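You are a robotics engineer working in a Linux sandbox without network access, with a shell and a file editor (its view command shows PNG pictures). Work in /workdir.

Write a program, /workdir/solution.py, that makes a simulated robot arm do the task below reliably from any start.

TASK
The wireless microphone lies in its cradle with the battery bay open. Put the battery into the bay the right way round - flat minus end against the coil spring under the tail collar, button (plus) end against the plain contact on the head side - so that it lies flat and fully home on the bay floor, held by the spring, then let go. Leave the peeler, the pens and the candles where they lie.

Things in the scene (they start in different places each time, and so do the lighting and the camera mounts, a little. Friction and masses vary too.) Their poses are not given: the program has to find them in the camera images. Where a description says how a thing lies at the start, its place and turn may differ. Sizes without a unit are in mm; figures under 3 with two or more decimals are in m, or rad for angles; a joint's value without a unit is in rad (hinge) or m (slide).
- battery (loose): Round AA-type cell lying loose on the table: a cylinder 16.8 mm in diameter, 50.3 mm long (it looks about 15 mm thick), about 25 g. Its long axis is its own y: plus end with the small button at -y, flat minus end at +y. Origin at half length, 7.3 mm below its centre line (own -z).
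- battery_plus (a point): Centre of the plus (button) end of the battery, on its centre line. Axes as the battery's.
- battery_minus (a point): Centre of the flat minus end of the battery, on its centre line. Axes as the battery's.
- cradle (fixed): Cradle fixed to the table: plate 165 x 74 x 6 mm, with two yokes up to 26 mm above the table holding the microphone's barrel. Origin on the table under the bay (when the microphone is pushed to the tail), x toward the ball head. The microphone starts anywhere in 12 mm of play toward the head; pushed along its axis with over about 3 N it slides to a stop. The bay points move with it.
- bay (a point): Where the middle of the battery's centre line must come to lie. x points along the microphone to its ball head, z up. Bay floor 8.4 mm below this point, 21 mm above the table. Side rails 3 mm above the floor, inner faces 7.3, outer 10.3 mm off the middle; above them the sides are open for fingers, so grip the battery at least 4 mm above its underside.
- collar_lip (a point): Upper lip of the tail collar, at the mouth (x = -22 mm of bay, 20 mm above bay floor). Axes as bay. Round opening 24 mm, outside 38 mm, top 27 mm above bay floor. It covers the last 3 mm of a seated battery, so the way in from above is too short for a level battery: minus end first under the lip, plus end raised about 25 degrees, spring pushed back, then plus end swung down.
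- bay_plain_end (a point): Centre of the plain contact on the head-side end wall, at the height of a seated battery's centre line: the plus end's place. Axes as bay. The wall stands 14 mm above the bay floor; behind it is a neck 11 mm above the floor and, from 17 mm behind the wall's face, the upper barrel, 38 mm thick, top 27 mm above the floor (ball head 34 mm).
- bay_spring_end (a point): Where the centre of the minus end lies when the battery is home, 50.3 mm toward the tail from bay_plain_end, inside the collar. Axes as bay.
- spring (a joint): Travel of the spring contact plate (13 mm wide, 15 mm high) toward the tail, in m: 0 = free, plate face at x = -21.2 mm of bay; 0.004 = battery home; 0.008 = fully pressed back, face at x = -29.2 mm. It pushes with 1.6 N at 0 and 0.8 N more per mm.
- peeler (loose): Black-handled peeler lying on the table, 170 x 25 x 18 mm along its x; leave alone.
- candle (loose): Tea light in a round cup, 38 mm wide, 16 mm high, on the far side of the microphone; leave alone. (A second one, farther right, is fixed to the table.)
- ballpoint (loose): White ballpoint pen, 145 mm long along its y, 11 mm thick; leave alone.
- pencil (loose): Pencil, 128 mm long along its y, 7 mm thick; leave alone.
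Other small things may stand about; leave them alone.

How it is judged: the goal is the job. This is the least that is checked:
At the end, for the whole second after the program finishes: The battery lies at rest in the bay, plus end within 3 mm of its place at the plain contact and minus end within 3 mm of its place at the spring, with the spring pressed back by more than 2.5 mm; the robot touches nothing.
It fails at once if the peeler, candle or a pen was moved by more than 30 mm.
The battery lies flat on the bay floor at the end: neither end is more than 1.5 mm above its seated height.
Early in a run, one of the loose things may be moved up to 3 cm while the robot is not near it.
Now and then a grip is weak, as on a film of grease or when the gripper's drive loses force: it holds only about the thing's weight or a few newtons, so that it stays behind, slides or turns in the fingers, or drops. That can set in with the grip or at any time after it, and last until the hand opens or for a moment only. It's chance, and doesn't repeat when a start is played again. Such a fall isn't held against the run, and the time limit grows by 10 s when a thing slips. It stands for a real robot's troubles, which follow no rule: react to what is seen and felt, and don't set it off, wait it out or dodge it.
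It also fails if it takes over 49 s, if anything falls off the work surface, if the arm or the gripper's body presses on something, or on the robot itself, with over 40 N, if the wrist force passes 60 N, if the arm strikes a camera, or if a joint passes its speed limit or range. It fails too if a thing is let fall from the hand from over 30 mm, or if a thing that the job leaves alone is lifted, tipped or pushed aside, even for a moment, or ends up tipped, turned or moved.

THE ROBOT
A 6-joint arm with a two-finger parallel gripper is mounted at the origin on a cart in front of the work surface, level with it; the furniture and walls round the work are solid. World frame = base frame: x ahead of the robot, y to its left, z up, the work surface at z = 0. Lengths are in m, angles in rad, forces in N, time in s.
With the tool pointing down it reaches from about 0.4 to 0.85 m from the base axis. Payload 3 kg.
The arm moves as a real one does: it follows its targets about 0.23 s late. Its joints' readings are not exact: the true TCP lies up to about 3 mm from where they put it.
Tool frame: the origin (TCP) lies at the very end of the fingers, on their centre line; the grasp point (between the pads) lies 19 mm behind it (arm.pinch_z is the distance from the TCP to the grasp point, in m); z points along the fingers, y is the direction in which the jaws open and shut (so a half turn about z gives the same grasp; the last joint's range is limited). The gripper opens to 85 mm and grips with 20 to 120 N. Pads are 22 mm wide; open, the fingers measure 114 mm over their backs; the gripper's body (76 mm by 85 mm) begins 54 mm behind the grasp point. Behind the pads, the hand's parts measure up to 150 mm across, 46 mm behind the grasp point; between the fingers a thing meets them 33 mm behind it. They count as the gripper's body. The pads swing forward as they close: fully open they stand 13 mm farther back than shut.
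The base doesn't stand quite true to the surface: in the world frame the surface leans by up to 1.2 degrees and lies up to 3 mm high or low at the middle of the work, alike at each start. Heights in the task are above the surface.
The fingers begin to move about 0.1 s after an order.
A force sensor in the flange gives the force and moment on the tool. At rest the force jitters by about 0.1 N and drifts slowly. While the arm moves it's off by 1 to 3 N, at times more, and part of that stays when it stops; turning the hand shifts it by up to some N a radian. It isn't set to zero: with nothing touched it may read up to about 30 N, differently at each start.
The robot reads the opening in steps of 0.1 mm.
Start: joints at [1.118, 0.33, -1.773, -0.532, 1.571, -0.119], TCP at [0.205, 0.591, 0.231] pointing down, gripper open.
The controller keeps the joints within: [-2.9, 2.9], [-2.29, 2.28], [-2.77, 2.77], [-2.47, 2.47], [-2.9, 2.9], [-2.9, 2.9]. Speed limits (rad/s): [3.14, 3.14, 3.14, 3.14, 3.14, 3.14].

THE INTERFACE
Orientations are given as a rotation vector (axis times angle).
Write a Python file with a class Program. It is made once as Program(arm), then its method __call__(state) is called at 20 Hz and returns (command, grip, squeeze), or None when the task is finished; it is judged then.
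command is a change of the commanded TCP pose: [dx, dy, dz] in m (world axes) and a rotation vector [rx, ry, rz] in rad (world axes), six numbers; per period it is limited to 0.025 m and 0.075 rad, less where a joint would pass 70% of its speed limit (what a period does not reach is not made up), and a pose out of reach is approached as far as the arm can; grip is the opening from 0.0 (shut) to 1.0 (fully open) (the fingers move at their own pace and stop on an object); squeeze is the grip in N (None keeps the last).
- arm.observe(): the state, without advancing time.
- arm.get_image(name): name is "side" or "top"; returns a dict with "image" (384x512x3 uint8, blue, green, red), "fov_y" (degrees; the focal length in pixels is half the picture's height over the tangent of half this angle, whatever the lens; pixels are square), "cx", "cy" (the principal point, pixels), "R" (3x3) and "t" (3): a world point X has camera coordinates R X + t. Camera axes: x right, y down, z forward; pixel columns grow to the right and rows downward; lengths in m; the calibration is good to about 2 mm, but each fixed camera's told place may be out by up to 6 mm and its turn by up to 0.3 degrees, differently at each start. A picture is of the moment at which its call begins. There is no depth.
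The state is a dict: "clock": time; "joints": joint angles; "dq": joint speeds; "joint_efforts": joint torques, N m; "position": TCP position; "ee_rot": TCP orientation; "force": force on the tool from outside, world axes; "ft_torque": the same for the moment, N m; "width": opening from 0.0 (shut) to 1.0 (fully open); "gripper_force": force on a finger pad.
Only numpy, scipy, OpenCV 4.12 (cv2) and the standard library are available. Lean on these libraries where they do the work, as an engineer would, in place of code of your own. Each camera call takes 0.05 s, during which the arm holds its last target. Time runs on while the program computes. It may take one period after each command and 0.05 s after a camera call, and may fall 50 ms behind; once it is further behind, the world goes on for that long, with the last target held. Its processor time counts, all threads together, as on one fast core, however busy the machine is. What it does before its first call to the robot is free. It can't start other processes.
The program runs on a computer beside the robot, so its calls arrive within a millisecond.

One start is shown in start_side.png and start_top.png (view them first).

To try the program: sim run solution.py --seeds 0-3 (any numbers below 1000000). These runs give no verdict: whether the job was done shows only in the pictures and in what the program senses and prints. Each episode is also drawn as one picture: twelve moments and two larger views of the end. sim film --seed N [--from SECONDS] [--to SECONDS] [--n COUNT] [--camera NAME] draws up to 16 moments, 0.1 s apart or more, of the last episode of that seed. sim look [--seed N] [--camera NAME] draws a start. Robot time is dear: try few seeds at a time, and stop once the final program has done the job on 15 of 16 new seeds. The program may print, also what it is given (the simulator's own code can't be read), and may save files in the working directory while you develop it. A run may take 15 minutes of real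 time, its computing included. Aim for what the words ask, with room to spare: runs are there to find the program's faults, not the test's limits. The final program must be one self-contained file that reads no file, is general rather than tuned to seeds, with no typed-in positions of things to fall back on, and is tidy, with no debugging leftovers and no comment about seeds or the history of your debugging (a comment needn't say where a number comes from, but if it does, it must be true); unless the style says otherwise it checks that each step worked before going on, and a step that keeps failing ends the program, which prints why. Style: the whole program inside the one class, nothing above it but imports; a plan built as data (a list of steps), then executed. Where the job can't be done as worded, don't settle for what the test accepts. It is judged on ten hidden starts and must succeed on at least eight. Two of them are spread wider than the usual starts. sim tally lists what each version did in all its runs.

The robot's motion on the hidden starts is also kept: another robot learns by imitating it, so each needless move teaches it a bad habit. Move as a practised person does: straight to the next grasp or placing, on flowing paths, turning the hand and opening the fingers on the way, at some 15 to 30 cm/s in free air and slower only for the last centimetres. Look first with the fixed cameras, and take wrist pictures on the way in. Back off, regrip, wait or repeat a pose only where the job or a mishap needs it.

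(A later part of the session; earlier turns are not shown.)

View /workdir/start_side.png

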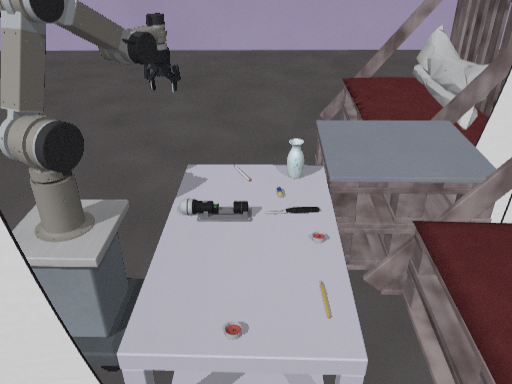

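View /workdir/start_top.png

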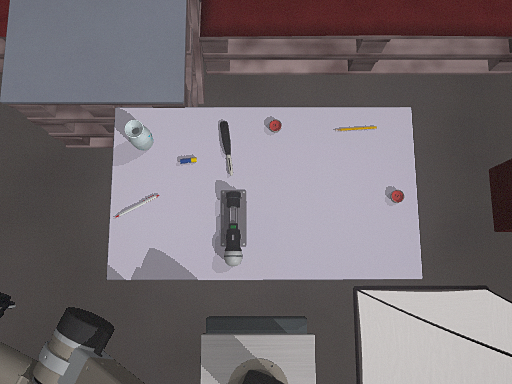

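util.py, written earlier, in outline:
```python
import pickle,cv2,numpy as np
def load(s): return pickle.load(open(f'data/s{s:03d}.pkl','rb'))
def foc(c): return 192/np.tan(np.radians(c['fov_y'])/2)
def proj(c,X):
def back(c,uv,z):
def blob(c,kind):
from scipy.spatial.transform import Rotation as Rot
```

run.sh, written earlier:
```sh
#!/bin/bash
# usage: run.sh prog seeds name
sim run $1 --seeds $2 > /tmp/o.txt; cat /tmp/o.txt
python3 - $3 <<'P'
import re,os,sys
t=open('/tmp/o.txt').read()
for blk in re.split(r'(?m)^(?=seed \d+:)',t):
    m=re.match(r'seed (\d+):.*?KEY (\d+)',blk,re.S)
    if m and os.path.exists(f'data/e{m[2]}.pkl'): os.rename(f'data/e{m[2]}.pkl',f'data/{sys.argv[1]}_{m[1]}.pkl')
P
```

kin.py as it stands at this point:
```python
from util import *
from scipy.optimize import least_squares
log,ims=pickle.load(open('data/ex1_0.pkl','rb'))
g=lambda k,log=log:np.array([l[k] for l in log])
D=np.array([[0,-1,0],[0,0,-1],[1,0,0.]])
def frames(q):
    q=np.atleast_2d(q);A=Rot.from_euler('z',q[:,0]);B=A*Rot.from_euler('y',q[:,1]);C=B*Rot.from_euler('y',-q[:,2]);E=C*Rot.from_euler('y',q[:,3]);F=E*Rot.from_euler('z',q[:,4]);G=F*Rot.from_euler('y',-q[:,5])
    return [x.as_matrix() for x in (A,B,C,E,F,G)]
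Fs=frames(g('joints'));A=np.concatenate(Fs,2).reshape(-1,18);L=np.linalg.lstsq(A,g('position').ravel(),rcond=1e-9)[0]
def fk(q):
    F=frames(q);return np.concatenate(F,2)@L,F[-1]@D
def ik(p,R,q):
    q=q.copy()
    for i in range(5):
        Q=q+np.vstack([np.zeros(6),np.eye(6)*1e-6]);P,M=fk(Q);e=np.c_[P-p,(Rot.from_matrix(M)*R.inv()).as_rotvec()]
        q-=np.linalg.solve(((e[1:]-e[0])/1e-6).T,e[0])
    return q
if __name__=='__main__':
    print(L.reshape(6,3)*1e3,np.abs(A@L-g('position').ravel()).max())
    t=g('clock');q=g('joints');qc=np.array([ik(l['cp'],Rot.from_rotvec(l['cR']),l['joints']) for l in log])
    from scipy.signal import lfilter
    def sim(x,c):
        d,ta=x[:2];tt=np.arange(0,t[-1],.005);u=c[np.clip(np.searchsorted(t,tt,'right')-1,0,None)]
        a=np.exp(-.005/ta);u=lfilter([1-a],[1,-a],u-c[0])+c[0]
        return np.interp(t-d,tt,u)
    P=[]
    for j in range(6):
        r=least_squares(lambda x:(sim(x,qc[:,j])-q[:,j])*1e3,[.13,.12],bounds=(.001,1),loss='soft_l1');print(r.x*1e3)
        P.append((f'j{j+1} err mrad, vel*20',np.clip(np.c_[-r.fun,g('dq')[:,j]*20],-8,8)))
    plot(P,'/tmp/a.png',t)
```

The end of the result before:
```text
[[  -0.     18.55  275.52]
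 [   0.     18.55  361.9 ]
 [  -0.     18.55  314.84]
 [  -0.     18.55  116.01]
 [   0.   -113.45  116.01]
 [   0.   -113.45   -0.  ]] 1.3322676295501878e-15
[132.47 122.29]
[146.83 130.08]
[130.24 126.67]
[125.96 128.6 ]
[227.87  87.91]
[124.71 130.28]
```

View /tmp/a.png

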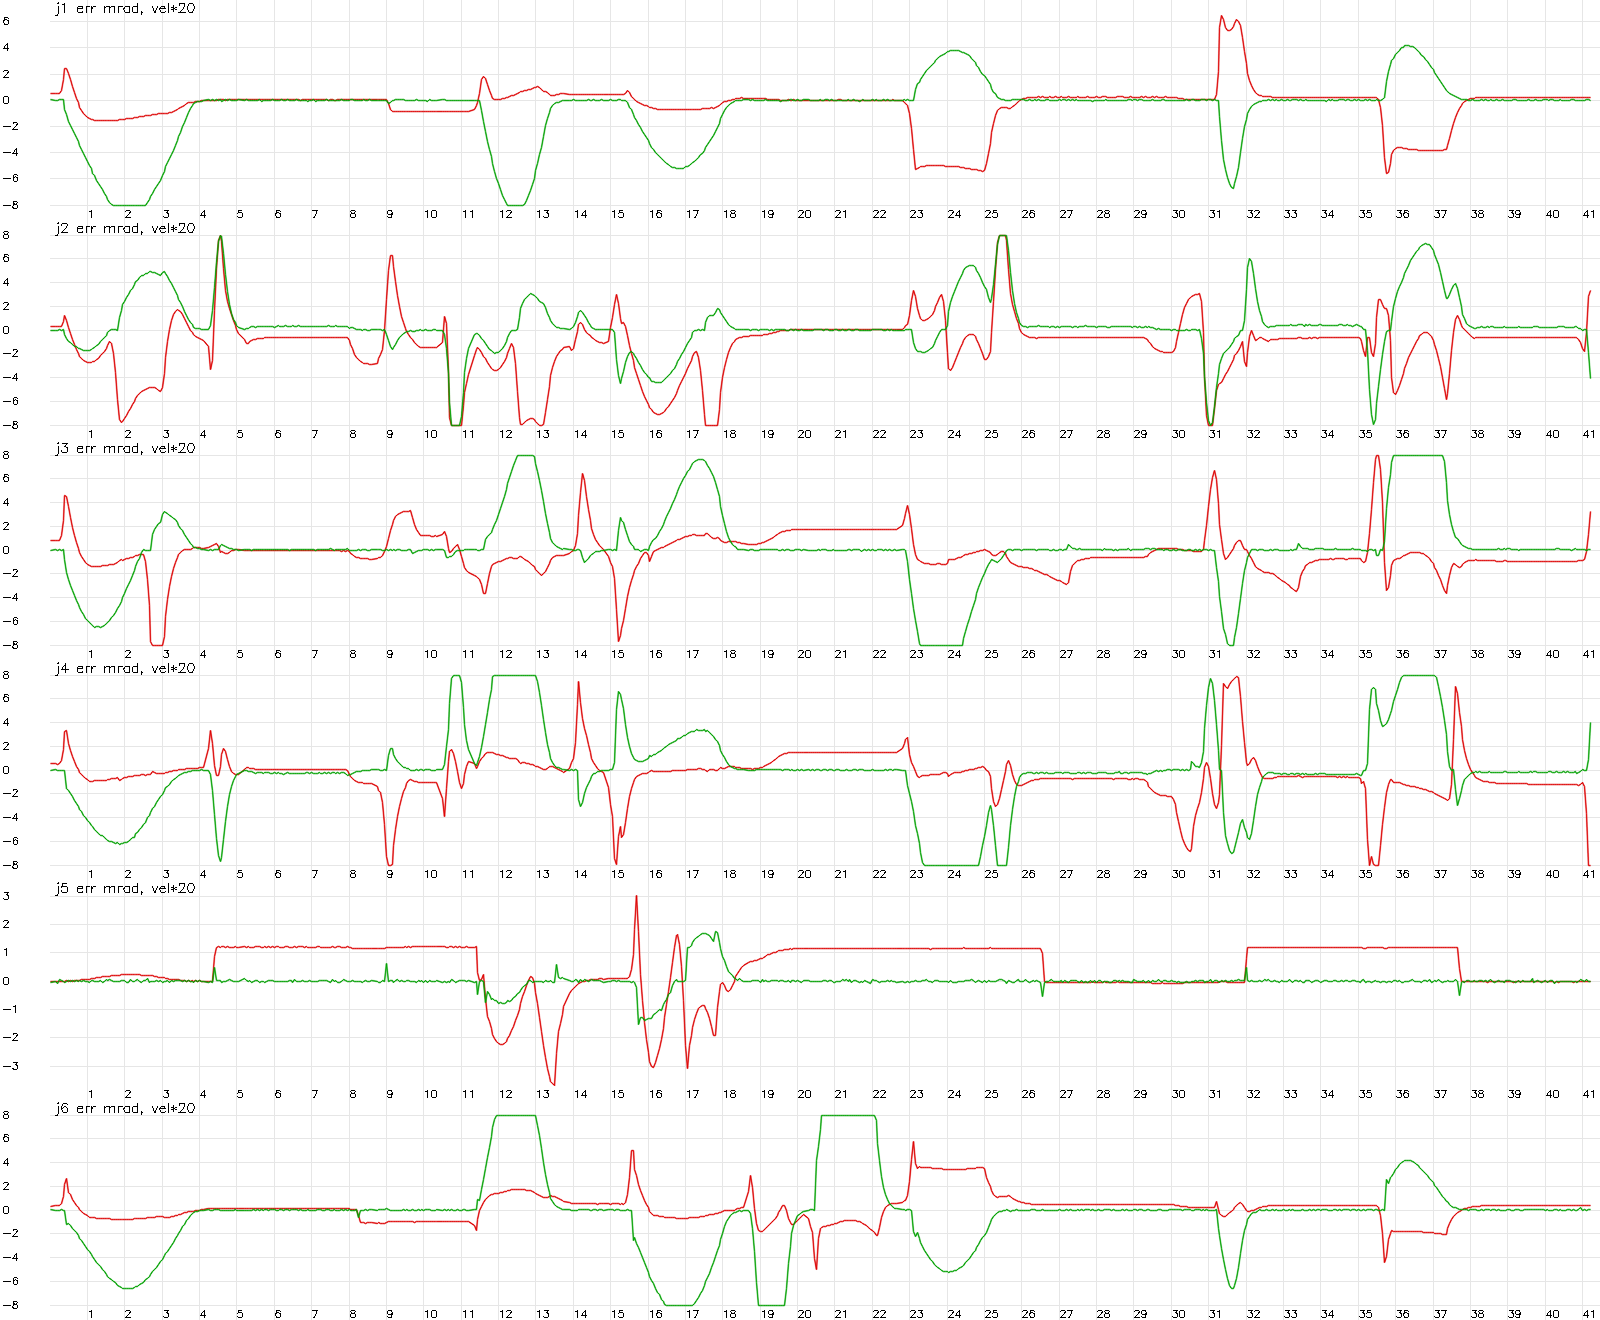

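```bash
cd /workdir; python3 - <<'E'
from kin import *
from scipy.signal import lfilter
t=g('clock');q=g('joints');tau=g('joint_efforts');qc=np.array([ik(l['cp'],Rot.from_rotvec(l['cR']),l['joints']) for l in log])
P=[]
for a,b,fn in((7,11,'a'),(22,36,'b')):
    m=(t>a)&(t<b);P=[]
    for j in range(4):
        P.append((f'j{j+1} cmd-q mrad (red), tau-mean (green)',np.c_[np.clip((qc[m,j]-q[m,j])*1e3,-15,15),np.clip(tau[m,j]-np.median(tau[m,j]),-15,15)]))
    plot(P,f'/tmp/{fn}.png',t[m],H=280)
m=(t>28.9)&(t<30.8)
for x in np.c_[t,(qc-q)[:,:4]*1e3,(q-q[m][0])[:,:4]*1e3,tau[:,:4],g('force')][m]:print(x)
E
```

View /tmp/b.png

```text
[ 28.95  -0.25   4.85   1.19  -2.59   0.     0.     0.     0.    15.2  -15.1   28.57 -13.44   8.44   3.7  -12.69]
[ 29.    -0.24   4.85   1.2   -2.58  -0.01   0.71   0.1   -0.62  15.22 -15.11  28.58 -13.43   8.67   3.47 -12.56]
[ 29.05  -0.24   4.86   1.2   -2.58  -0.     1.41   0.19  -1.22  15.22 -15.12  28.56 -13.44   8.02   3.74 -12.9 ]
[ 29.1   -0.24   4.86   1.2   -2.58  -0.01   2.12   0.3   -1.83  15.22 -15.14  28.56 -13.4    8.21   3.17 -12.63]
[ 29.15  -0.24   4.85   1.2   -2.58  -0.01   2.84   0.4   -2.45  15.18 -15.15  28.53 -13.44   8.37   2.91 -12.84]
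[ 29.2   -0.25   4.86   1.2   -2.56   0.     3.55   0.51  -3.07  15.22 -15.17  28.54 -13.43   8.26   3.03 -12.67]
[ 29.25  -0.24   4.87   1.21  -2.57  -0.     4.25   0.6   -3.67  15.2  -15.12  28.46 -13.4    8.04   3.34 -12.68]
[ 29.3   -0.25   4.9    1.15  -2.45   0.     4.93   0.76  -4.39  15.21 -14.54  28.14 -13.17   8.28   3.56 -11.81]
[ 29.35  -0.22   4.29   0.98  -1.66  -0.02   5.53   0.93  -5.18  15.19 -13.32  27.63 -12.73   7.43   3.88  -7.96]
[ 29.4   -0.25   3.73   0.71  -0.74   0.     6.09   1.2   -6.1   15.18 -12.16  26.97 -12.2    6.81   3.75  -6.57]
[ 29.45  -0.25   3.23   0.47   0.07   0.     6.6    1.44  -6.91  15.19 -11.33  26.45 -11.78   6.28   4.08  -4.65]
[ 29.5   -0.25   2.83   0.27   0.73   0.     7.     1.64  -7.57  15.2  -10.78  26.11 -11.53   6.11   4.31  -3.15]
[ 29.55  -0.24   2.52   0.12   1.2   -0.     7.3    1.79  -8.05  15.19 -10.35  25.94 -11.35   5.69   4.32  -2.62]
[ 29.6   -0.25   2.32   0.02   1.54   0.01   7.51   1.89  -8.39  15.18 -10.08  25.72 -11.26   5.22   4.29  -1.95]
[ 29.65  -0.24   2.19  -0.06   1.76  -0.01   7.63   1.97  -8.6   15.2   -9.87  25.77 -11.21   5.57   4.29  -2.04]
[ 29.7   -0.25   2.09  -0.1    1.92   0.     7.73   2.01  -8.77  15.2   -9.73  25.6  -11.12   5.91   4.1   -1.84]
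[ 29.75  -0.24   2.05  -0.11   2.    -0.     7.78   2.03  -8.85  15.21  -9.57  25.68 -11.15   5.93   4.46  -1.31]
[ 29.8   -0.24   2.    -0.14   2.08  -0.     7.82   2.05  -8.93  15.18  -9.6   25.63 -11.13   4.99   4.45  -0.84]
[ 29.85  -0.24   1.7   -0.13   2.4    0.     7.85   2.06  -8.96  15.17  -9.52  25.66 -11.08   5.28   4.88  -0.93]
[ 29.9   -0.2    0.98  -0.12   3.19  -0.01   7.85   2.06  -9.01  15.19  -9.59  25.67 -11.01   5.47   4.56  -1.37]
[ 29.95  -0.15  -0.01  -0.09   4.22  -0.01   7.87   2.07  -9.03  15.2   -9.82  25.68 -11.     5.42   4.39  -1.34]
[ 30.    -0.12  -1.08  -0.05   5.33  -0.     7.88   2.07  -9.04  15.25 -11.26  25.69 -10.71   5.49   4.43  -1.33]
[ 30.05  -0.08  -2.04   0.     6.33  -0.01   7.86   2.06  -9.03  15.32 -14.04  25.74 -10.2    5.58   4.78  -1.3 ]
[ 30.1   -0.05  -2.76   0.04   7.07  -0.     7.87   2.05  -9.03  15.42 -18.03  25.83  -9.34   5.61   4.4   -1.07]
[ 30.15  -0.04  -3.03   0.04   7.35  -0.     7.86   2.05  -9.02  15.52 -22.73  25.9   -8.25   5.4    4.23  -1.09]
[ 30.2   -0.04  -3.02   0.04   7.38  -0.01   7.86   2.06  -9.05  15.62 -27.53  26.02  -7.     5.54   4.45  -1.39]
[ 30.25  -0.04  -3.02   0.04   7.35  -0.01   7.86   2.06  -9.02  15.71 -31.58  26.11  -5.86   5.44   4.45  -1.33]
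[ 30.3   -0.04  -3.04   0.04   7.36  -0.01   7.88   2.06  -9.03  15.77 -34.49  26.17  -4.93   5.51   4.39  -1.25]
[ 30.35  -0.04  -3.08   0.08   7.26  -0.     7.92   2.02  -8.93  15.82 -37.03  26.16  -3.96   8.48   3.67 -12.81]
[ 30.4   -0.05  -3.08   0.1    7.24   0.     7.92   2.    -8.91  15.94 -42.24  25.75  -1.71   8.33   3.79 -12.81]
[ 30.45  -0.05  -3.1    0.1    7.23   0.     7.93   2.    -8.9   16.08 -47.39  25.38   0.51   8.28   3.77 -13.13]
[ 30.5   -0.05  -3.09   0.09   7.22   0.01   7.93   2.01  -8.89  16.22 -52.51  25.     2.7    8.54   3.77 -13.07]
[ 30.55  -0.03  -3.09   0.08   6.8   -0.02   7.92   2.02  -8.47  16.35 -57.6   24.63   2.9    8.66   3.13 -12.52]
[ 30.6   -0.03  -3.09   0.1    4.92  -0.01   7.92   1.99  -6.59  16.49 -62.68  24.24   1.75   8.77   3.64 -12.51]
[ 30.65  -0.04  -3.09   0.1    3.95   0.     7.92   2.    -5.62  16.61 -67.75  23.84   1.96   8.48   3.84 -12.73]
[ 30.7   -0.04 -10.94  -0.98  10.1   -0.     7.92   2.    -4.99  16.75 -72.81  23.48   2.02   8.52   3.89 -12.38]
[ 30.75  -0.05 -31.11  -3.42  27.29   0.01   7.92   2.01  -4.45  16.86 -78.16  23.04   2.04   7.95   4.02 -12.16]
```

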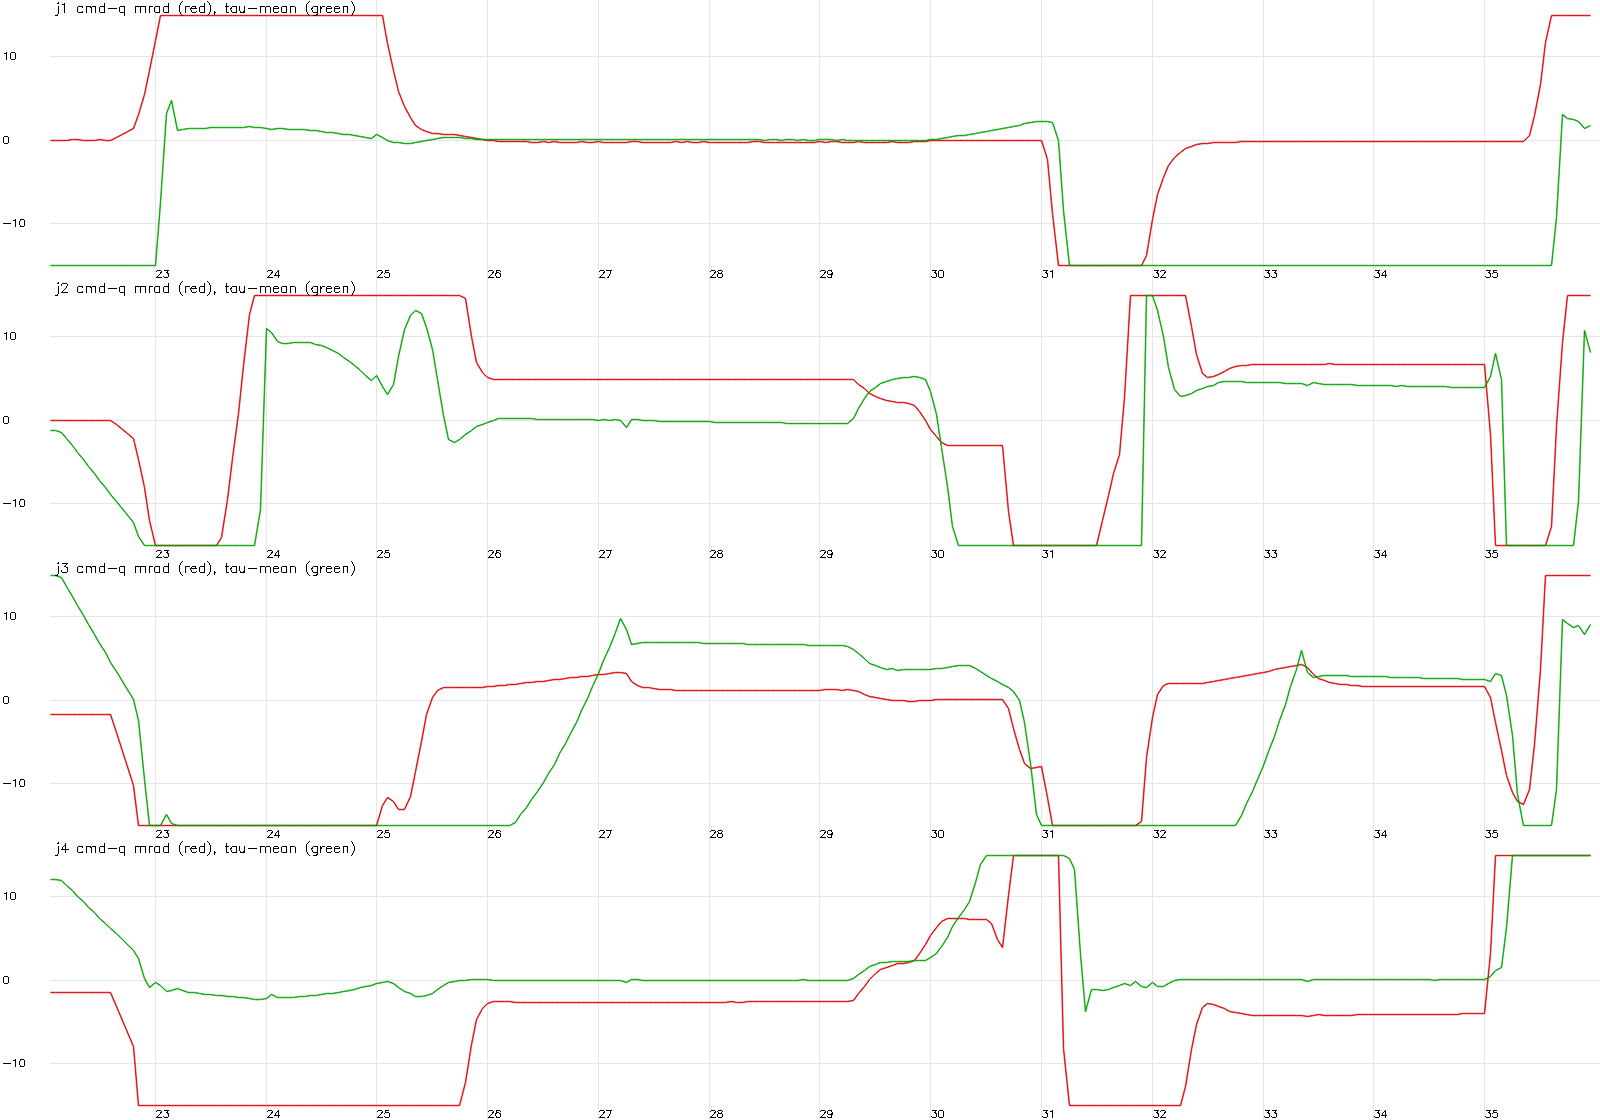

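```bash
cd /workdir; cat > ident.py <<'E'
from kin import *
from scipy.signal import lfilter
t=g('clock');q=g('joints');dq=g('dq');tau=g('joint_efforts');F=g('force')
off=np.array([.2,.25,.55])*1e-3
qc=np.array([ik(l['cp']+off,Rot.from_rotvec(l['cR']),l['joints']) for l in log])
a2=q[:,1];a3=a2-q[:,2];a4=a3+q[:,3];ddq=np.gradient(dq,t,axis=0)
free=np.abs(F-np.array([np.median(F[max(0,i-40):i+40],0) for i in range(len(t))])).max(1)<3
G=np.zeros_like(q)
for j in range(6):
    B={0:[],1:[np.sin(a2),np.sin(a3),np.sin(a4),np.cos(a4)],2:[np.sin(a3),np.sin(a4),np.cos(a4)],3:[np.sin(a4),np.cos(a4)],4:[np.cos(a4)],5:[]}[j]
    A=np.array([np.sign(dq[:,j]),dq[:,j],ddq[:,j]]+B).T;m=(np.abs(dq[:,j])>.01)&free
    r=least_squares(lambda x:A[m]@x-tau[m,j],np.zeros(A.shape[1]),loss='soft_l1',f_scale=.5);print(j+1,r.x,np.median(np.abs(r.fun)),m.sum())
    G[:,j]=A[:,3:]@r.x[3:]
def filt(c,d,ta,tb):
    tt=np.arange(0,t[-1],.002);u=c[np.clip(np.searchsorted(t,tt,'right')-1,0,None)]
    for T in(ta,tb):
        a=np.exp(-.002/T);u=lfilter([1-a],[1,-a],u-c[0])+c[0]
    return np.interp(t-d,tt,u)
# stuck, in contact
for j in (1,3):
    segs=[(t>8.54)&(t<8.96),(t>29.7)&(t<30.31)]
    def res(x):
        e=filt(qc[:,j],*x[:3])-q[:,j];y=tau[:,j]-x[3]*1e3*e
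        return np.concatenate([y[m]-y[m].mean() for m in segs])
    r=least_squares(res,[.08,.1,.03,5],bounds=(.0001,20));print(j+1,r.x*1e3,r.fun.std())
plot([(f'j{j+1} friction',tau[:,j]-G[:,j]) for j in range(6)],'/tmp/a.png',t,H=180)
E
python3 ident.py
```

View /tmp/a.png

```text
1 [15.42  7.77  2.56] 0.19181419549395073 271
2 [ 29.35  12.58   3.91 -41.28 -17.91  -8.96   1.43] 0.19635982429093168 574
3 [15.96  5.41  1.39 20.72  5.44  0.12] 0.25807303905533985 301
4 [ 7.67  3.19  0.47 -5.66 -0.62] 0.04220108596270156 558
5 [1.56 0.04 0.21 0.24] 0.020918656576488948 71
6 [1.32 0.51 0.12] 0.009303809456331136 335
2 [  56.39  191.      0.44 7560.86] 0.9174889433364745
4 [  66.82  186.19   16.79 1853.57] 0.17285565304915454
```

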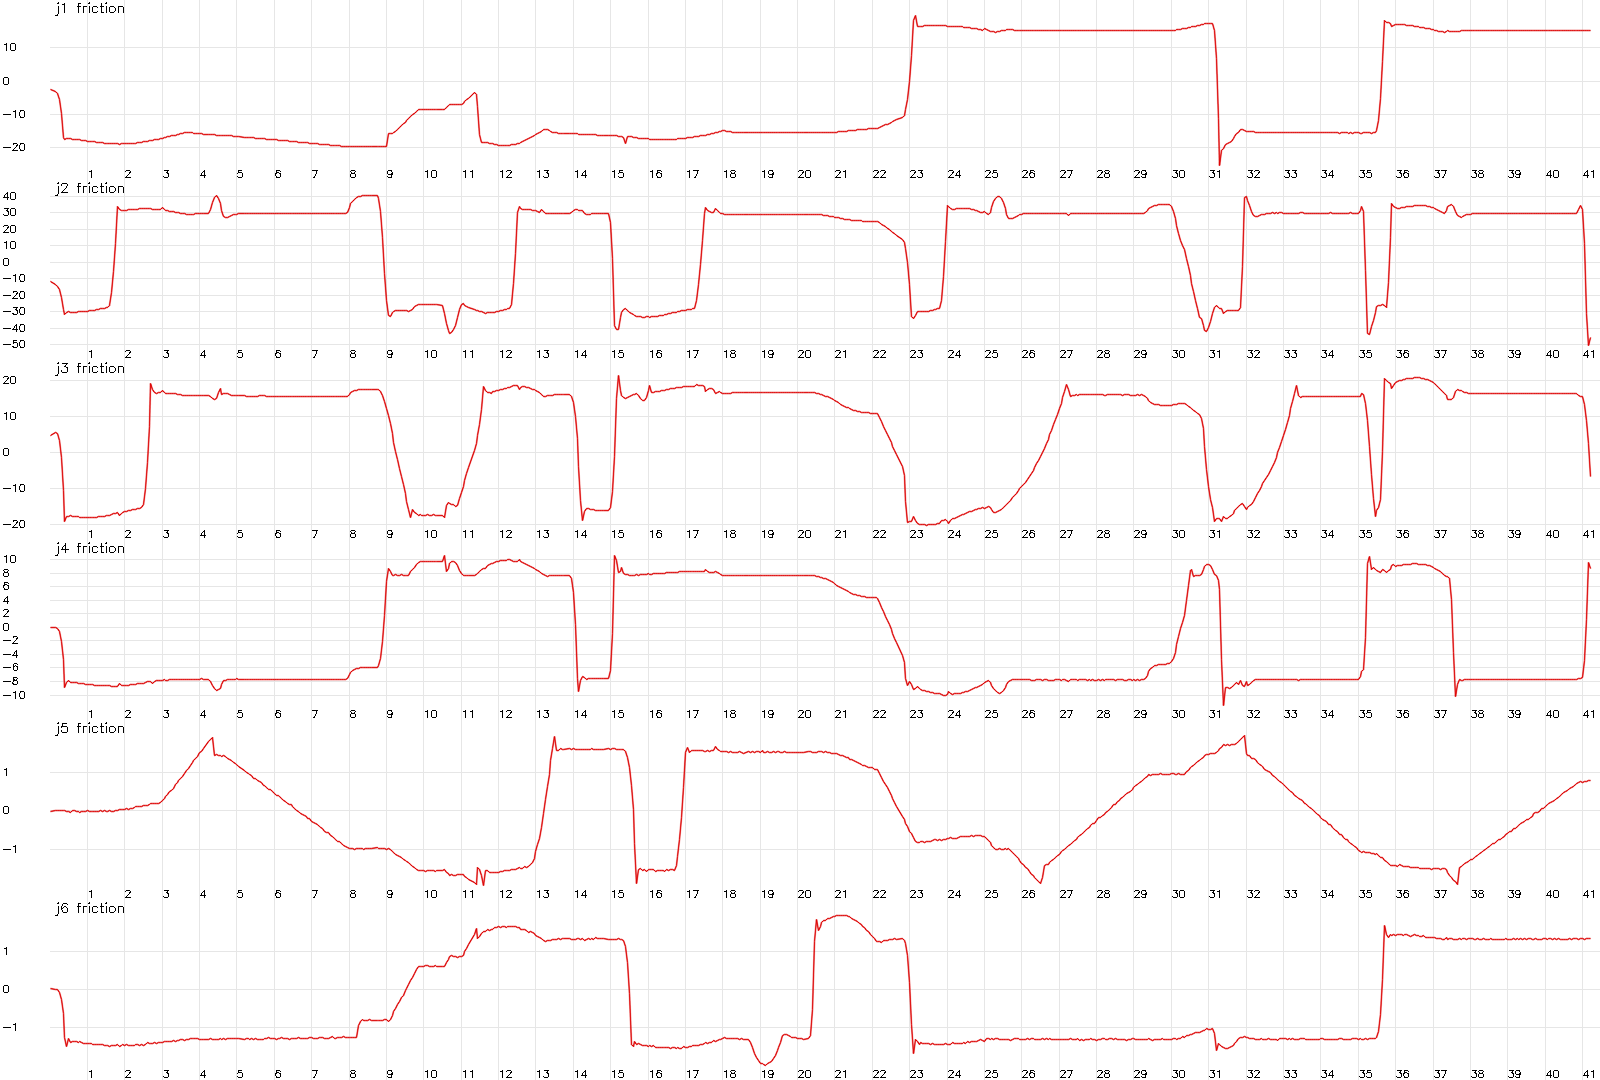

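```bash
cd /workdir; python3 - <<'E'
s=open('ex1.py').read().split('class Program')[0]
s+='''
def fk(q):
    A=Rot.from_euler('z',q[0]);B=A*Rot.from_euler('y',q[1]);C=B*Rot.from_euler('y',-q[2]);E=C*Rot.from_euler('y',q[3]);F=E*Rot.from_euler('z',q[4]);G=F*Rot.from_euler('y',-q[5])
    return A.apply([0,.0742,.27552])+B.apply([0,0,.3619])+C.apply([0,0,.31484])+E.apply([0,0,.23202])+F.apply([0,-.2269,0]),G*Rot.from_matrix([[0,-1,0],[0,0,-1],[1,0,0.]])
class Program(Base):
    def jog(s,dq):
        p0,R0=fk(s.q);s.q=s.q+dq;p1,R1=fk(s.q)
        yield s.p+p1-p0,R1*R0.inv()*s.R
    def main(s):
        s.find(); s.grip=.45; s.p=s.p+0
        yaw=np.arctan2(-s.u[1],-s.u[0])
        yield from s.move(np.r_[s.bat[:2],.06],down(yaw)); yield from s.wait(.7)
        s.q=s.st['joints'].copy(); back_=-np.sign(s.st['joints']-s.log[-16]['joints']); s.tag='step'
        for k in (1.5,-1.5,4,-4):
            yield from s.jog(back_*k*1e-3); yield from s.wait(.8)
        s.tag='speed'
        for v in (.02,.05,.1,.2,.4):
            for i in range(16):
                yield from s.jog(np.r_[back_[:5]*1e-3*((i==0)*1.-(i==8)),v*.05*back_[5]])
        yield from s.wait(.4)
        s.tag='vel'
        for v in (.005,.01,.02,.04,.08):
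            for sg in (1,-1):
                for i in range(10): yield s.p+[sg*v*.05,0,0],s.R
        s.tag='pick'
        yield from s.move(np.r_[s.bat[:2],.0085],down(yaw),T=1.); yield from s.wait(.6)
        for sq in (20,40,80,120,80):
            s.grip=0;s.sq=sq; yield from s.wait(.5); print(sq,s.st['width']*85,s.st['gripper_force'],s.st['position'],s.st['force'])
        yield from s.move(s.p+[0,0,.03]);yield from s.move(s.p+[0,0,-.026]);yield from s.wait(.5);s.snap('held')
        s.tag='press'; yield from s.touch(.0015,10); yield from s.wait(.6)
        s.q=s.st['joints'].copy(); s.tag='cstep'
        for k in (2,-2):
            yield from s.jog(np.array([0,-1,0,1,0,0])*k*1e-3); yield from s.wait(.8)
        s.tag='up'
        for i in range(50): yield s.p+[0,0,.00015],s.R
        s.snap('end')
'''
open('ex2.py','w').write(s)
E
./run.sh ex2.py 3 ex2; python3 - <<'E'
from kin import *
log,ims=pickle.load(open('data/ex2_3.pkl','rb'));g=lambda k:np.array([l[k] for l in log])
t=g('clock');q=g('joints');tau=g('joint_efforts');off=np.array([.2,.25,.55])*1e-3
qc=np.array([ik(l['cp']+off,Rot.from_rotvec(l['cR']),l['joints']) for l in log]);tag=g('tag')
m=(tag=='step')|(tag=='speed')
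Fc=np.array([15.4,29.35,16,7.67,1.56,1.32])
mk=[(t[i],tag[i]) for i in range(1,len(t)) if tag[i]!=tag[i-1]]
plot([('cmd-q',np.clip((qc-q)[m]*1e3,-6,6)),('q',np.clip((q-q[m][0])[m]*1e3,-6,6)),('tau/Fc',(tau-tau[m][0])[m]/Fc)],'/tmp/a.png',t[m],H=350,marks=mk)
m=t>t[tag=='press'][0]
plot([('cmd-q',np.clip((qc-q)[m]*1e3,-12,12)),('F',(g('force')-g('force')[m][0])[m]),('tau/Fc',(tau-tau[m][0])[m]/Fc),('p',(g('position')-g('position')[m][0])[m]*1e3)],'/tmp/b.png',t[m],H=300,marks=mk)
E
```

View /tmp/a.png

View /tmp/b.png

```text
seed 3: ran (31.7 s)
  peaks (forces smoothed over 0.04 s; joint_speed as a share of its limit): {'wrist_N': 14.85, 'joint_speed': 0.38}
  printed:
    [0.55457875 0.1685308  0.01      ] [ 0.99027459 -0.1391267   0.        ] [ 0.50065013 -0.01561172  0.033     ] [-0.99889439 -0.04701066  0.        ]
    20 15.526932084309133 20.96471071243286 [0.55476808 0.16883909 0.00914593] [ 1.568257   -0.1302982   1.69473148]
    40 14.491803278688522 39.63367402553558 [0.55479871 0.1688461  0.00917846] [ 2.10429747 -0.03102648  5.38967475]
    80 12.628571428571426 77.86639094352722 [0.55508783 0.16890901 0.00942982] [ 0.86370115 -0.25305997  3.95404356]
    120 10.765339578454332 117.6040506362915 [0.55528059 0.16895538 0.00956308] [-0.66651526 -0.72415378  8.45176306]
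    80 10.765339578454332 117.60452628135681 [0.55528775 0.16895697 0.00956716] [-0.43391391 -0.64459307  8.16902223]
    touch [555.18 168.84   9.53] [554.58 168.53   8.  ] [-2.2 -0.1 10.1] 25.5
    KEY 365897
seed 3 drawn, picture: /workdir/pics/film_20_3.png
1 run
```

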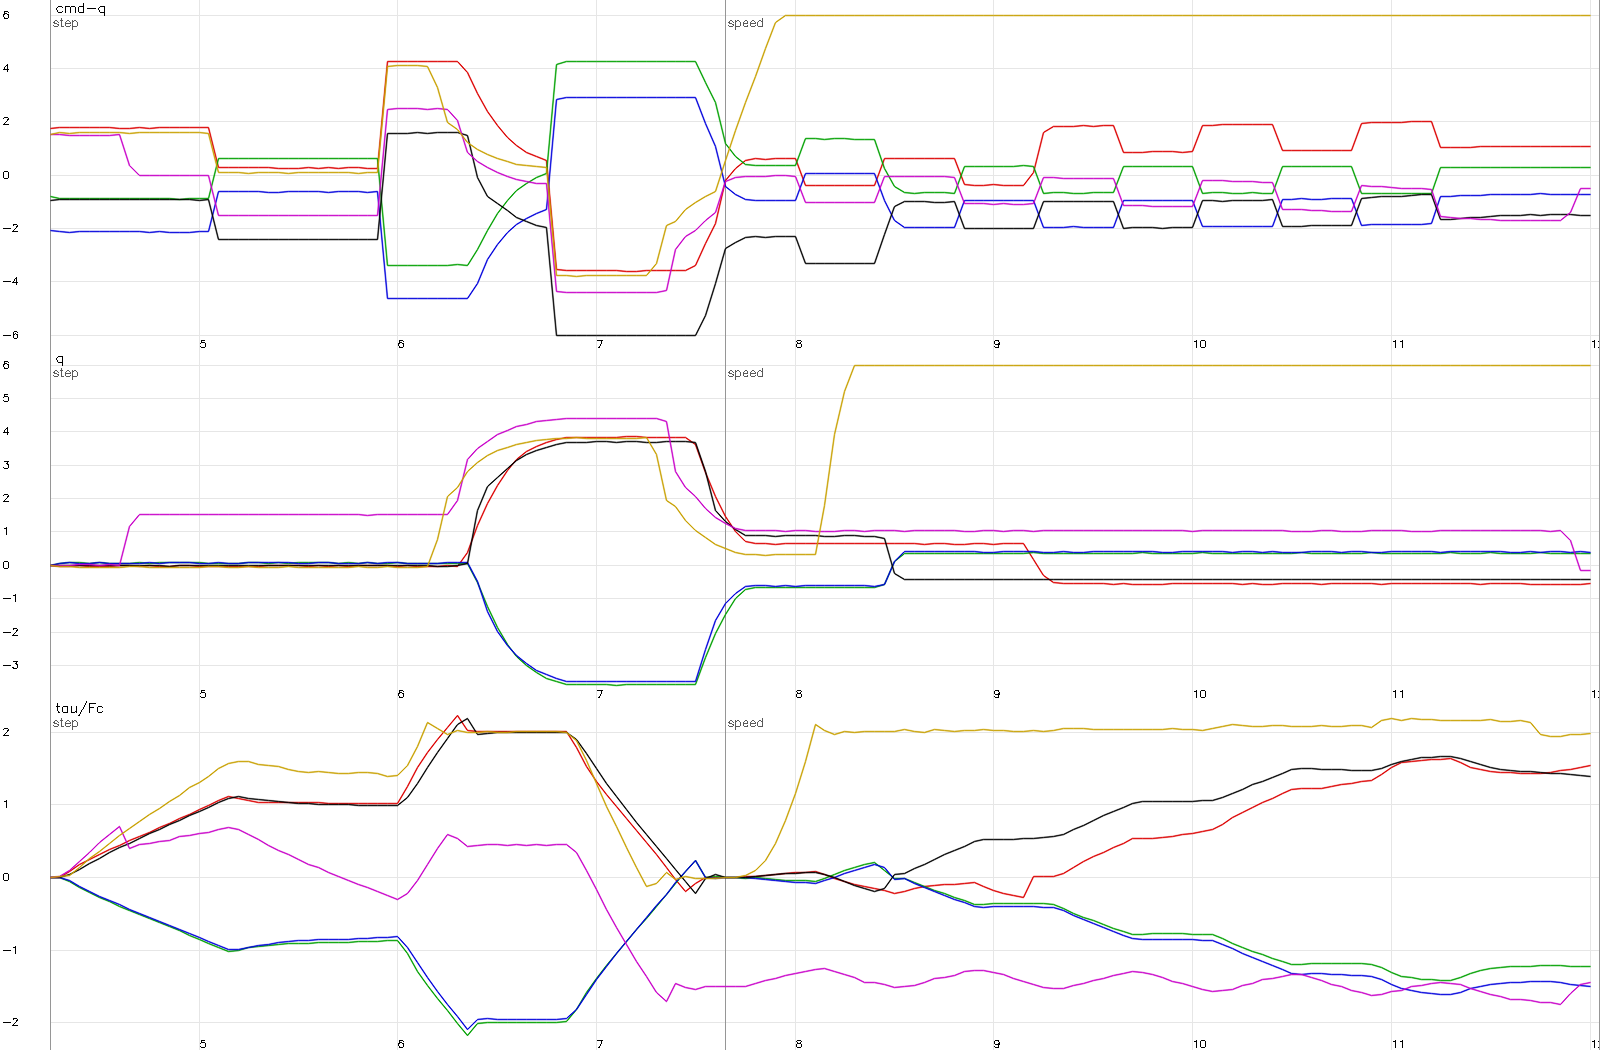

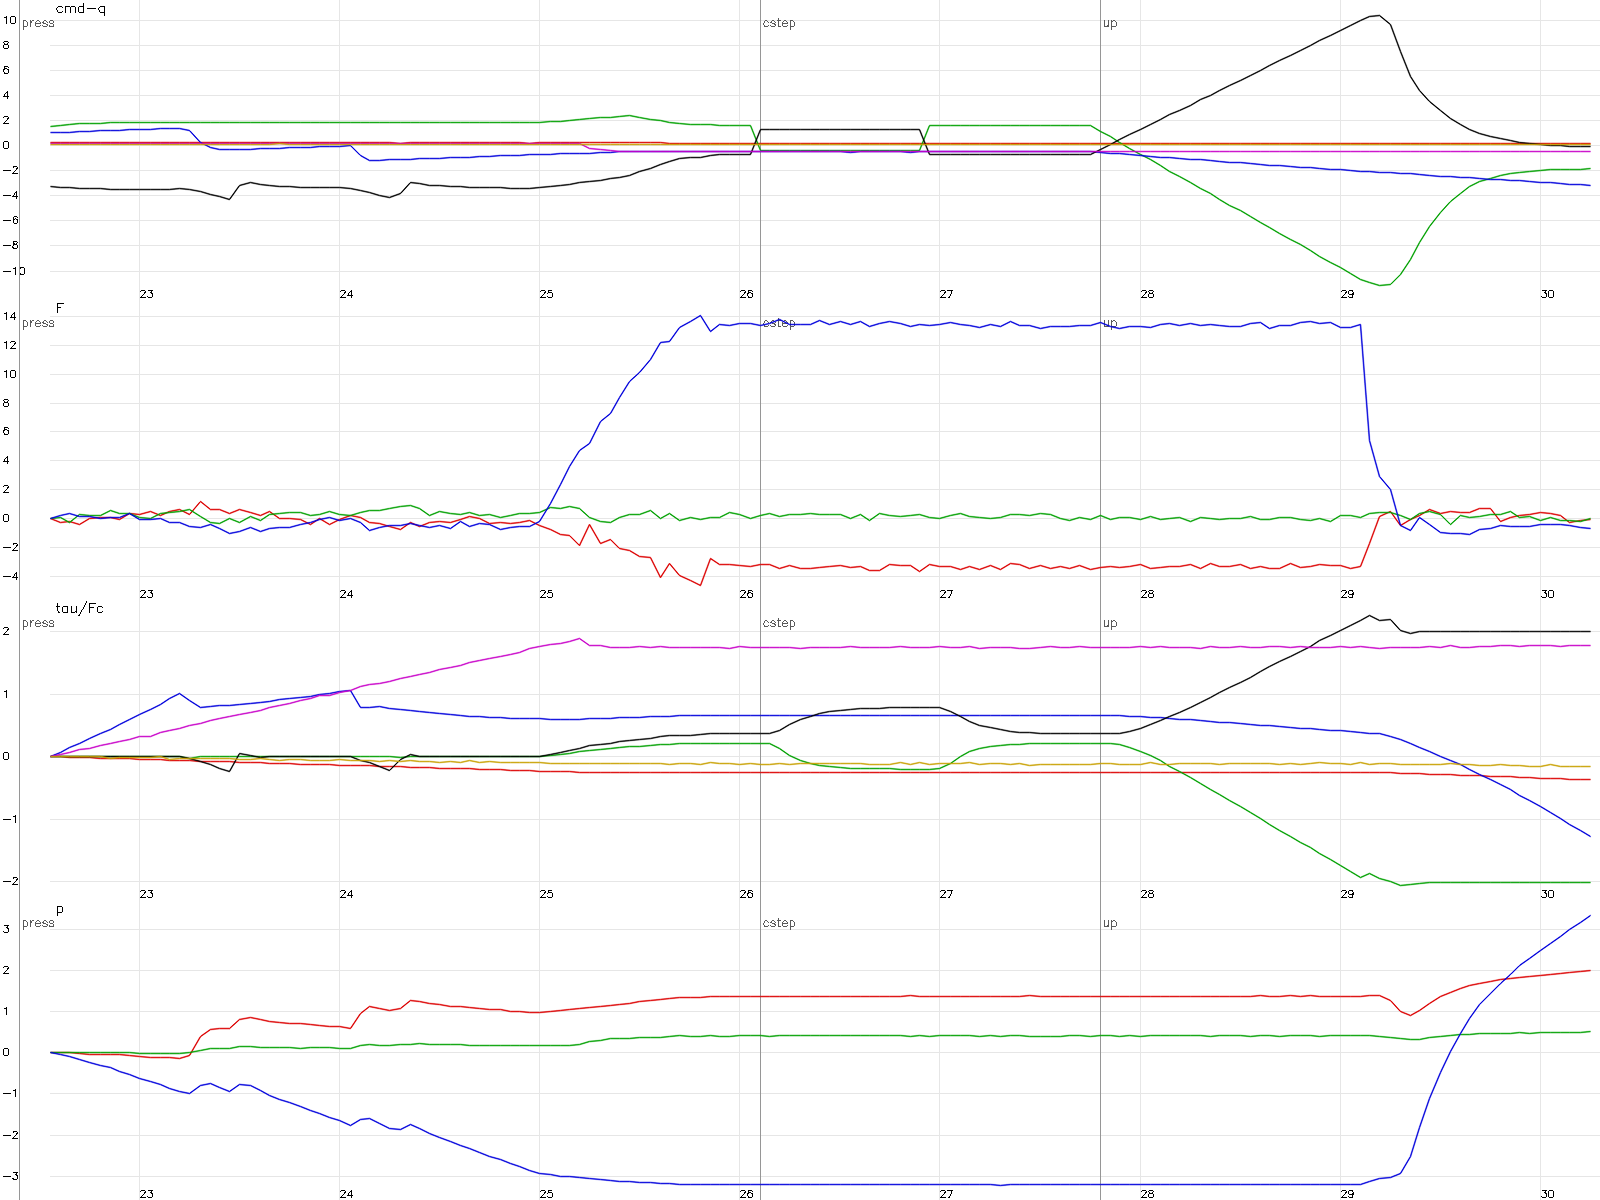

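```bash
cd /workdir; cat > tab.py <<'E'
from util import *
from scipy.ndimage import map_coordinates
def edges(c,corners):
    im=c['image'].astype(float).mean(2);out=[]
    for k in range(4):
        a,b=proj(c,corners[k]),proj(c,corners[(k+1)%4]);d=(b-a)/np.linalg.norm(b-a);n=np.array([-d[1],d[0]])
        s=np.linspace(.05,.95,150)[:,None];P=a+s*(b-a);o=np.arange(-8,8.01,.25)
        Q=P[:,None]+o[None,:,None]*n;v=map_coordinates(im,[Q[...,1],Q[...,0]],order=1);gq=np.abs(v[:,6:]-v[:,:-6]);i=gq.argmax(1)
        w=np.clip(gq-.5*gq.max(1,keepdims=True),0,None)*(np.abs(np.arange(gq.shape[1])-i[:,None])<8);off=(w*o[3:-3]).sum(1)/w.sum(1)
        out.append((s[:,0],off,P+off[:,None]*n))
    return out
if __name__=='__main__':
    c=load(0)['top'][0];C=np.array([back(c,u,.003) for u in[(123,110),(424,111),(435,286),(114,284)]]);print(C*1e3)
    for s in range(16):
        c=load(s)['top'][0];E=edges(c,C);r=[];cv=[]
        for k,(u,off,P) in enumerate(E):
            m=np.abs(off-np.polyval(np.polyfit(u,off,1),u))<1.2;cv.append(np.polyfit(u[m],off[m],2)[0]/4)
            W=np.array([back(c,p,.003) for p in P[m]]);i=k%2;pf=np.polyfit(W[:,1-i]-[0,.58][i],W[:,i],1);r+=[pf[1]*1e3,pf[0]*1e3]
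        print(s,np.array(r),np.array(cv))
E
python3 tab.py
```

```text
[[ 817.96  431.12    3.  ]
 [ 815.35 -469.47    3.  ]
 [ 302.4  -471.47    3.  ]
 [ 305.43  432.4     3.  ]]
0 [ 820.81    4.76 -469.68    0.84  304.66    3.01  432.43   -5.3 ] [-0.04  0.05 -0.16  0.01]
1 [ 811.74    1.77 -460.42    4.35  297.65   -0.93  438.71   -2.47] [ 0.34  0.04 -0.01 -0.03]
2 [ 822.78    3.02 -468.32    2.5   306.21    0.39  434.82   -2.34] [ 0.13 -0.01 -0.04 -0.02]
3 [ 817.24   -2.22 -475.48    6.01  301.56   -2.65  427.12   -0.6 ] [ 0.27 -0.01  0.17 -0.11]
4 [ 809.07    5.68 -465.95    0.41  295.66    4.13  431.49   -7.  ] [ 0.2  -0.    0.04 -0.04]
5 [ 814.23    4.38 -468.16    1.38  300.26    2.26  430.21   -5.4 ] [ 0.09 -0.01 -0.   -0.08]
6 [ 818.58   -2.75 -472.7     5.96  301.73   -3.47  430.59    1.56] [ 0.12  0.    0.07 -0.01]
7 [ 819.67   -0.94 -468.59    5.24  303.45   -3.93  432.87    2.71] [ 0.06 -0.02 -0.17 -0.15]
8 [ 816.13    2.67 -471.85    3.31  300.03    0.68  430.32   -3.35] [ 0.2   0.   -0.01  0.03]
9 [ 823.81    3.28 -467.42    1.38  308.61    1.54  433.9    -3.95] [ 0.28  0.04 -0.08 -0.02]
10 [ 816.2     4.24 -465.5     2.45  301.42    0.37  434.29   -3.36] [ 0.18  0.03 -0.03 -0.1 ]
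11 [ 808.17   -0.08 -469.19    6.25  294.27   -1.68  430.81   -2.19] [ 0.18 -0.01 -0.03  0.01]
12 [ 816.76    5.78 -464.92   -0.39  301.65    2.74  435.42   -4.58] [ 0.26 -0.06 -0.05 -0.07]
13 [ 822.08    2.78 -468.6     0.95  305.32    0.64  434.48   -1.98] [ 0.15 -0.02 -0.07  0.03]
14 [ 815.03   -2.58 -463.12    8.11  299.11   -4.49  438.75    1.44] [ 0.1  -0.05  0.06 -0.08]
15 [ 815.84    1.05 -465.77    6.27  300.2    -2.42  435.89   -1.7 ] [ 0.17 -0.01  0.21 -0.06]
```

```bash
cd /workdir; cat > ident2.py <<'E'
from kin import *
from scipy.signal import lfilter
L2,_=pickle.load(open('data/ex2_3.pkl','rb'))
Fc=np.array([15.42,29.35,15.96,7.67,1.56,1.32])
def prep(log):
    G=lambda k:np.array([l[k] for l in log]);off=np.array([.19,.31,.6])*1e-3
    R0=Rot.from_rotvec(log[0]['ee_rot']);e=R0.as_matrix();yaw=np.arctan2(e[1,0],e[0,0]);Rv=Rot.from_euler('z',yaw)*Rot.from_euler('x',np.pi)
    qc=np.array([ik(l['cp']+off,Rot.from_rotvec(l['cR'])*R0.inv()*Rv,l['joints']) for l in log])
    return G('clock'),G('joints'),G('dq'),G('joint_efforts'),qc,G('tag'),G('force')
def filt(t,c,d,ta,ramp=0):
    tt=np.arange(0,t[-1],.002);u=c[np.clip(np.searchsorted(t,tt,'right')-1,0,None)]
    if ramp: u=np.interp(tt-.05,t,c)
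    a=np.exp(-.002/ta);u=lfilter([1-a],[1,-a],u-c[0])+c[0]
    return np.interp(t-d,tt,u)
if __name__=='__main__':
    t,q,dq,tau,qc,tag,F=prep(L2)
    print('initial',(qc-q)[0]*1e3,'settled',(qc-q)[(t>5.8)][0]*1e3, Rot.from_rotvec(L2[0]['ee_rot']).as_matrix()*1e3)
    m=(t>26)&(t<29)
    print(np.c_[t,(qc-q)[:,[1,3]]*1e3,tau[:,[1,3]]][(t>26)&(t<26.7)])
    for ramp in(0,1):
      for j in(1,3):
        def res(x):
            y=(tau[:,j]-x[2]*1e3*(filt(t,qc[:,j],x[0],x[1],ramp)-q[:,j]))[m];return y-y.mean()
        r=least_squares(res,[.08,.12,5],bounds=(.001,20));print(ramp,j+1,r.x*1e3,r.fun.std(),2*Fc[j]/r.x[2])
    m=tag=='step'
    for j in range(6):
        def res(x):
            e=filt(t,qc[:,j],x[0],x[1])-q[:,j]-x[4]*1e-3;ei=filt(t,qc[:,j],x[6],x[7])-q[:,j]-x[4]*1e-3
            y=(tau[:,j]/Fc[j]-x[2]*1e3*(e+x[3]*np.cumsum((ei+np.roll(ei,1))/2)*.05-x[5]*dq[:,j]))[m];return y-y.mean()
        r=least_squares(res,[.08,.12,.2,4,0,.02,.08,.1],loss='soft_l1',f_scale=.02);print(j+1,r.x*1e3,r.fun.std())
    # both runs: gravity
    A=[prep(log),prep(L2)];q,dq,tau=[np.vstack([a[k] for a in A]) for k in(1,2,3)];ddq=np.vstack([np.gradient(a[2],a[0],axis=0) for a in A])
    a2=q[:,1];a3=a2-q[:,2];a4=a3+q[:,3]
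    for j in range(6):
        B={0:[],1:[np.sin(a2),np.sin(a3),np.sin(a4),np.cos(a4)],2:[np.sin(a3),np.sin(a4),np.cos(a4)],3:[np.sin(a4),np.cos(a4)],4:[np.cos(a4)*np.cos(q[:,4])],5:[]}[j]
        X=np.array([np.sign(dq[:,j]),dq[:,j],ddq[:,j]]+B).T;m=(np.abs(dq[:,j])>.01)&(np.abs(ddq).max(1)<.6)
        r=least_squares(lambda x:X[m]@x-tau[m,j],np.zeros(X.shape[1]),loss='cauchy',f_scale=.2);print(j+1,r.x,np.median(np.abs(r.fun)),m.sum())
E
python3 ident2.py
```

```text
initial [-0.55 -0.53  0.03 -0.64 -0.02 -1.65] settled [ 0.16  0.07  0.22  0.07 -0.99 -0.02] [[  327.46   944.86    -0.54]
 [  944.86  -327.46    -1.07]
 [   -1.19    -0.16 -1000.  ]]
[[ 26.05   0.91   1.77  -6.98 -10.59]
 [ 26.1   -1.1    3.76  -6.95 -10.57]
 [ 26.15  -1.1    3.76  -7.03 -10.56]
 [ 26.2   -1.1    3.77  -9.76 -10.13]
 [ 26.25  -1.11   3.77 -12.93  -9.45]
 [ 26.3   -1.11   3.78 -15.09  -8.84]
 [ 26.35  -1.09   3.76 -16.5   -8.4 ]
 [ 26.4   -1.1    3.77 -17.48  -8.06]
 [ 26.45  -1.09   3.77 -18.1   -7.85]
 [ 26.5   -1.09   3.78 -18.51  -7.68]
 [ 26.55  -1.11   3.77 -18.76  -7.55]
 [ 26.6   -1.1    3.77 -18.93  -7.48]
 [ 26.65  -1.09   3.77 -19.06  -7.44]]
0 2 [  71.78  118.75 6151.3 ] 0.04499381651609797 9.542697474553185
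0 4 [  85.01  146.04 1614.25] 0.032800848727160464 9.502883861310785
1 2 [  44.81  118.99 6151.88] 0.042862654242691804 9.541797589089864
1 4 [  59.7   144.43 1612.96] 0.031658466118026425 9.510439861072973
1 [  72.28   93.12  227.43 3637.72  193.19   54.77  174.42   78.35] 0.0229228960815241
2 [  74.11  113.88  209.36 3942.27  -49.81   50.7   123.06  126.54] 0.015469015648172081
3 [  75.23  128.78  201.2  4163.91   51.9    35.39  102.    141.82] 0.012179600719394942
4 [  80.59  156.31  208.85 3949.71  114.46   18.58  102.    137.45] 0.0073281669101201525
5 [  82.32  162.02  262.52 3995.98    6.9    13.81  102.    137.94] 0.010458485466868249
6 [  89.53  131.9   302.97 4011.5    43.8     9.78  152.     87.88] 0.014324317091414412
1 [15.45  7.68  2.11] 0.1755465270496508 207
2 [ 29.48  12.73   3.15 -40.51 -18.35  -9.47   0.19] 0.1148840457754714 496
3 [15.97  5.43  1.59 21.13  5.03 -0.07] 0.14301722334621658 243
4 [ 7.66  3.2   0.52 -5.67 -0.65] 0.036671715320011344 480
5 [1.55 0.22 0.16 4.23] 0.014698162482120858 58
6 [1.32 0.51 0.12] 0.008626516984219124 306
/workdir/ident2.py:29: RuntimeWarning: invalid value encountered in subtract
  y=(tau[:,j]/Fc[j]-x[2]*1e3*(e+x[3]*np.cumsum((ei+np.roll(ei,1))/2)*.05-x[5]*dq[:,j]))[m];return y-y.mean()
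scipy/optimize/_lsq/least_squares.py:235: RuntimeWarning: overflow encountered in square
  z = (f / f_scale) ** 2
```

```bash
cd /workdir; cat > ident3.py <<'E'
from ident2 import *
Fv=np.array([7.7,12.7,5.4,3.2,.6,.5]);B=np.array([9.5,9.5,9.5,9.5,7.6,6.6])*1e-3
def grav(q):
    a2=q[:,1];a3=a2-q[:,2];a4=a3+q[:,3];w=-5.67*np.sin(a4)-.65*np.cos(a4);z=0*a2
    return np.c_[z,-40.6*np.sin(a2)-20.8*np.sin(a3)+w,20.8*np.sin(a3)-w,w,z,z]
A=[prep(log),prep(L2)]
q,dq,tau=[np.vstack([a[k] for a in A]) for k in(1,2,3)]
ddq=np.vstack([np.gradient(a[2],a[0],axis=0) for a in A])
a2=q[:,1];a3=a2-q[:,2];a4=a3+q[:,3];m=(np.abs(dq)>.01)&(np.abs(ddq).max(1)<.6)[:,None]
def res(x):
    w=x[0]*np.sin(a4)+x[1]*np.cos(a4);e=x[2]*np.sin(a3)+w;s=x[3]*np.sin(a2)+e
    return ((tau-Fc*np.sign(dq)-Fv*dq)[:,1:4]-np.c_[s,-e,w])[m[:,1:4]]
r=least_squares(res,[-5,0,-20,-40],loss='cauchy',f_scale=.3);print(r.x,np.percentile(np.abs(r.fun),[50,80,90]))
for j in range(6):
    def res(x):
        o=[]
        for t,q,dq,tau,qc,tag,F in A:
            r=filt(t,qc[:,j],x[0],x[1]);rd=(filt(t,qc[:,j],x[0]-.01,x[1])-filt(t,qc[:,j],x[0]+.01,x[1]))/.02
            I=q[:,j]+(tau-grav(q))[:,j]/Fc[j]*B[j]/2-r-x[2]*rd+x[3]*dq[:,j];e=r-q[:,j]
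            d=np.diff(I);ee=(e[1:]+e[:-1])/2*np.diff(t)*4
            a=np.where(np.abs(d)<np.abs(d-ee),0,1);o.append((d-a*ee)*1e3)
        return np.concatenate(o)
    r=least_squares(res,[.105,.125,.02,.02],loss='soft_l1',f_scale=.05,diff_step=.02);print(j+1,r.x*1e3,np.percentile(np.abs(r.fun),[50,90,99]))
E
python3 ident3.py
```

```text
[ -5.66  -0.48 -20.58 -44.93] [0.2  0.76 1.34]
1 [111.83 135.37  20.51  21.9 ] [0.03 0.13 0.69]
2 [105.2  158.27  32.58  31.42] [0.07 0.37 1.31]
3 [110.7  135.48  26.25  27.13] [0.04 0.17 0.71]
4 [108.36 158.7   37.03  22.44] [0.05 0.31 1.54]
5 [ 94.88 155.18   8.52  13.12] [0.03 0.08 0.14]
6 [111.38 138.5   19.64  19.09] [0.04 0.14 0.83]
```

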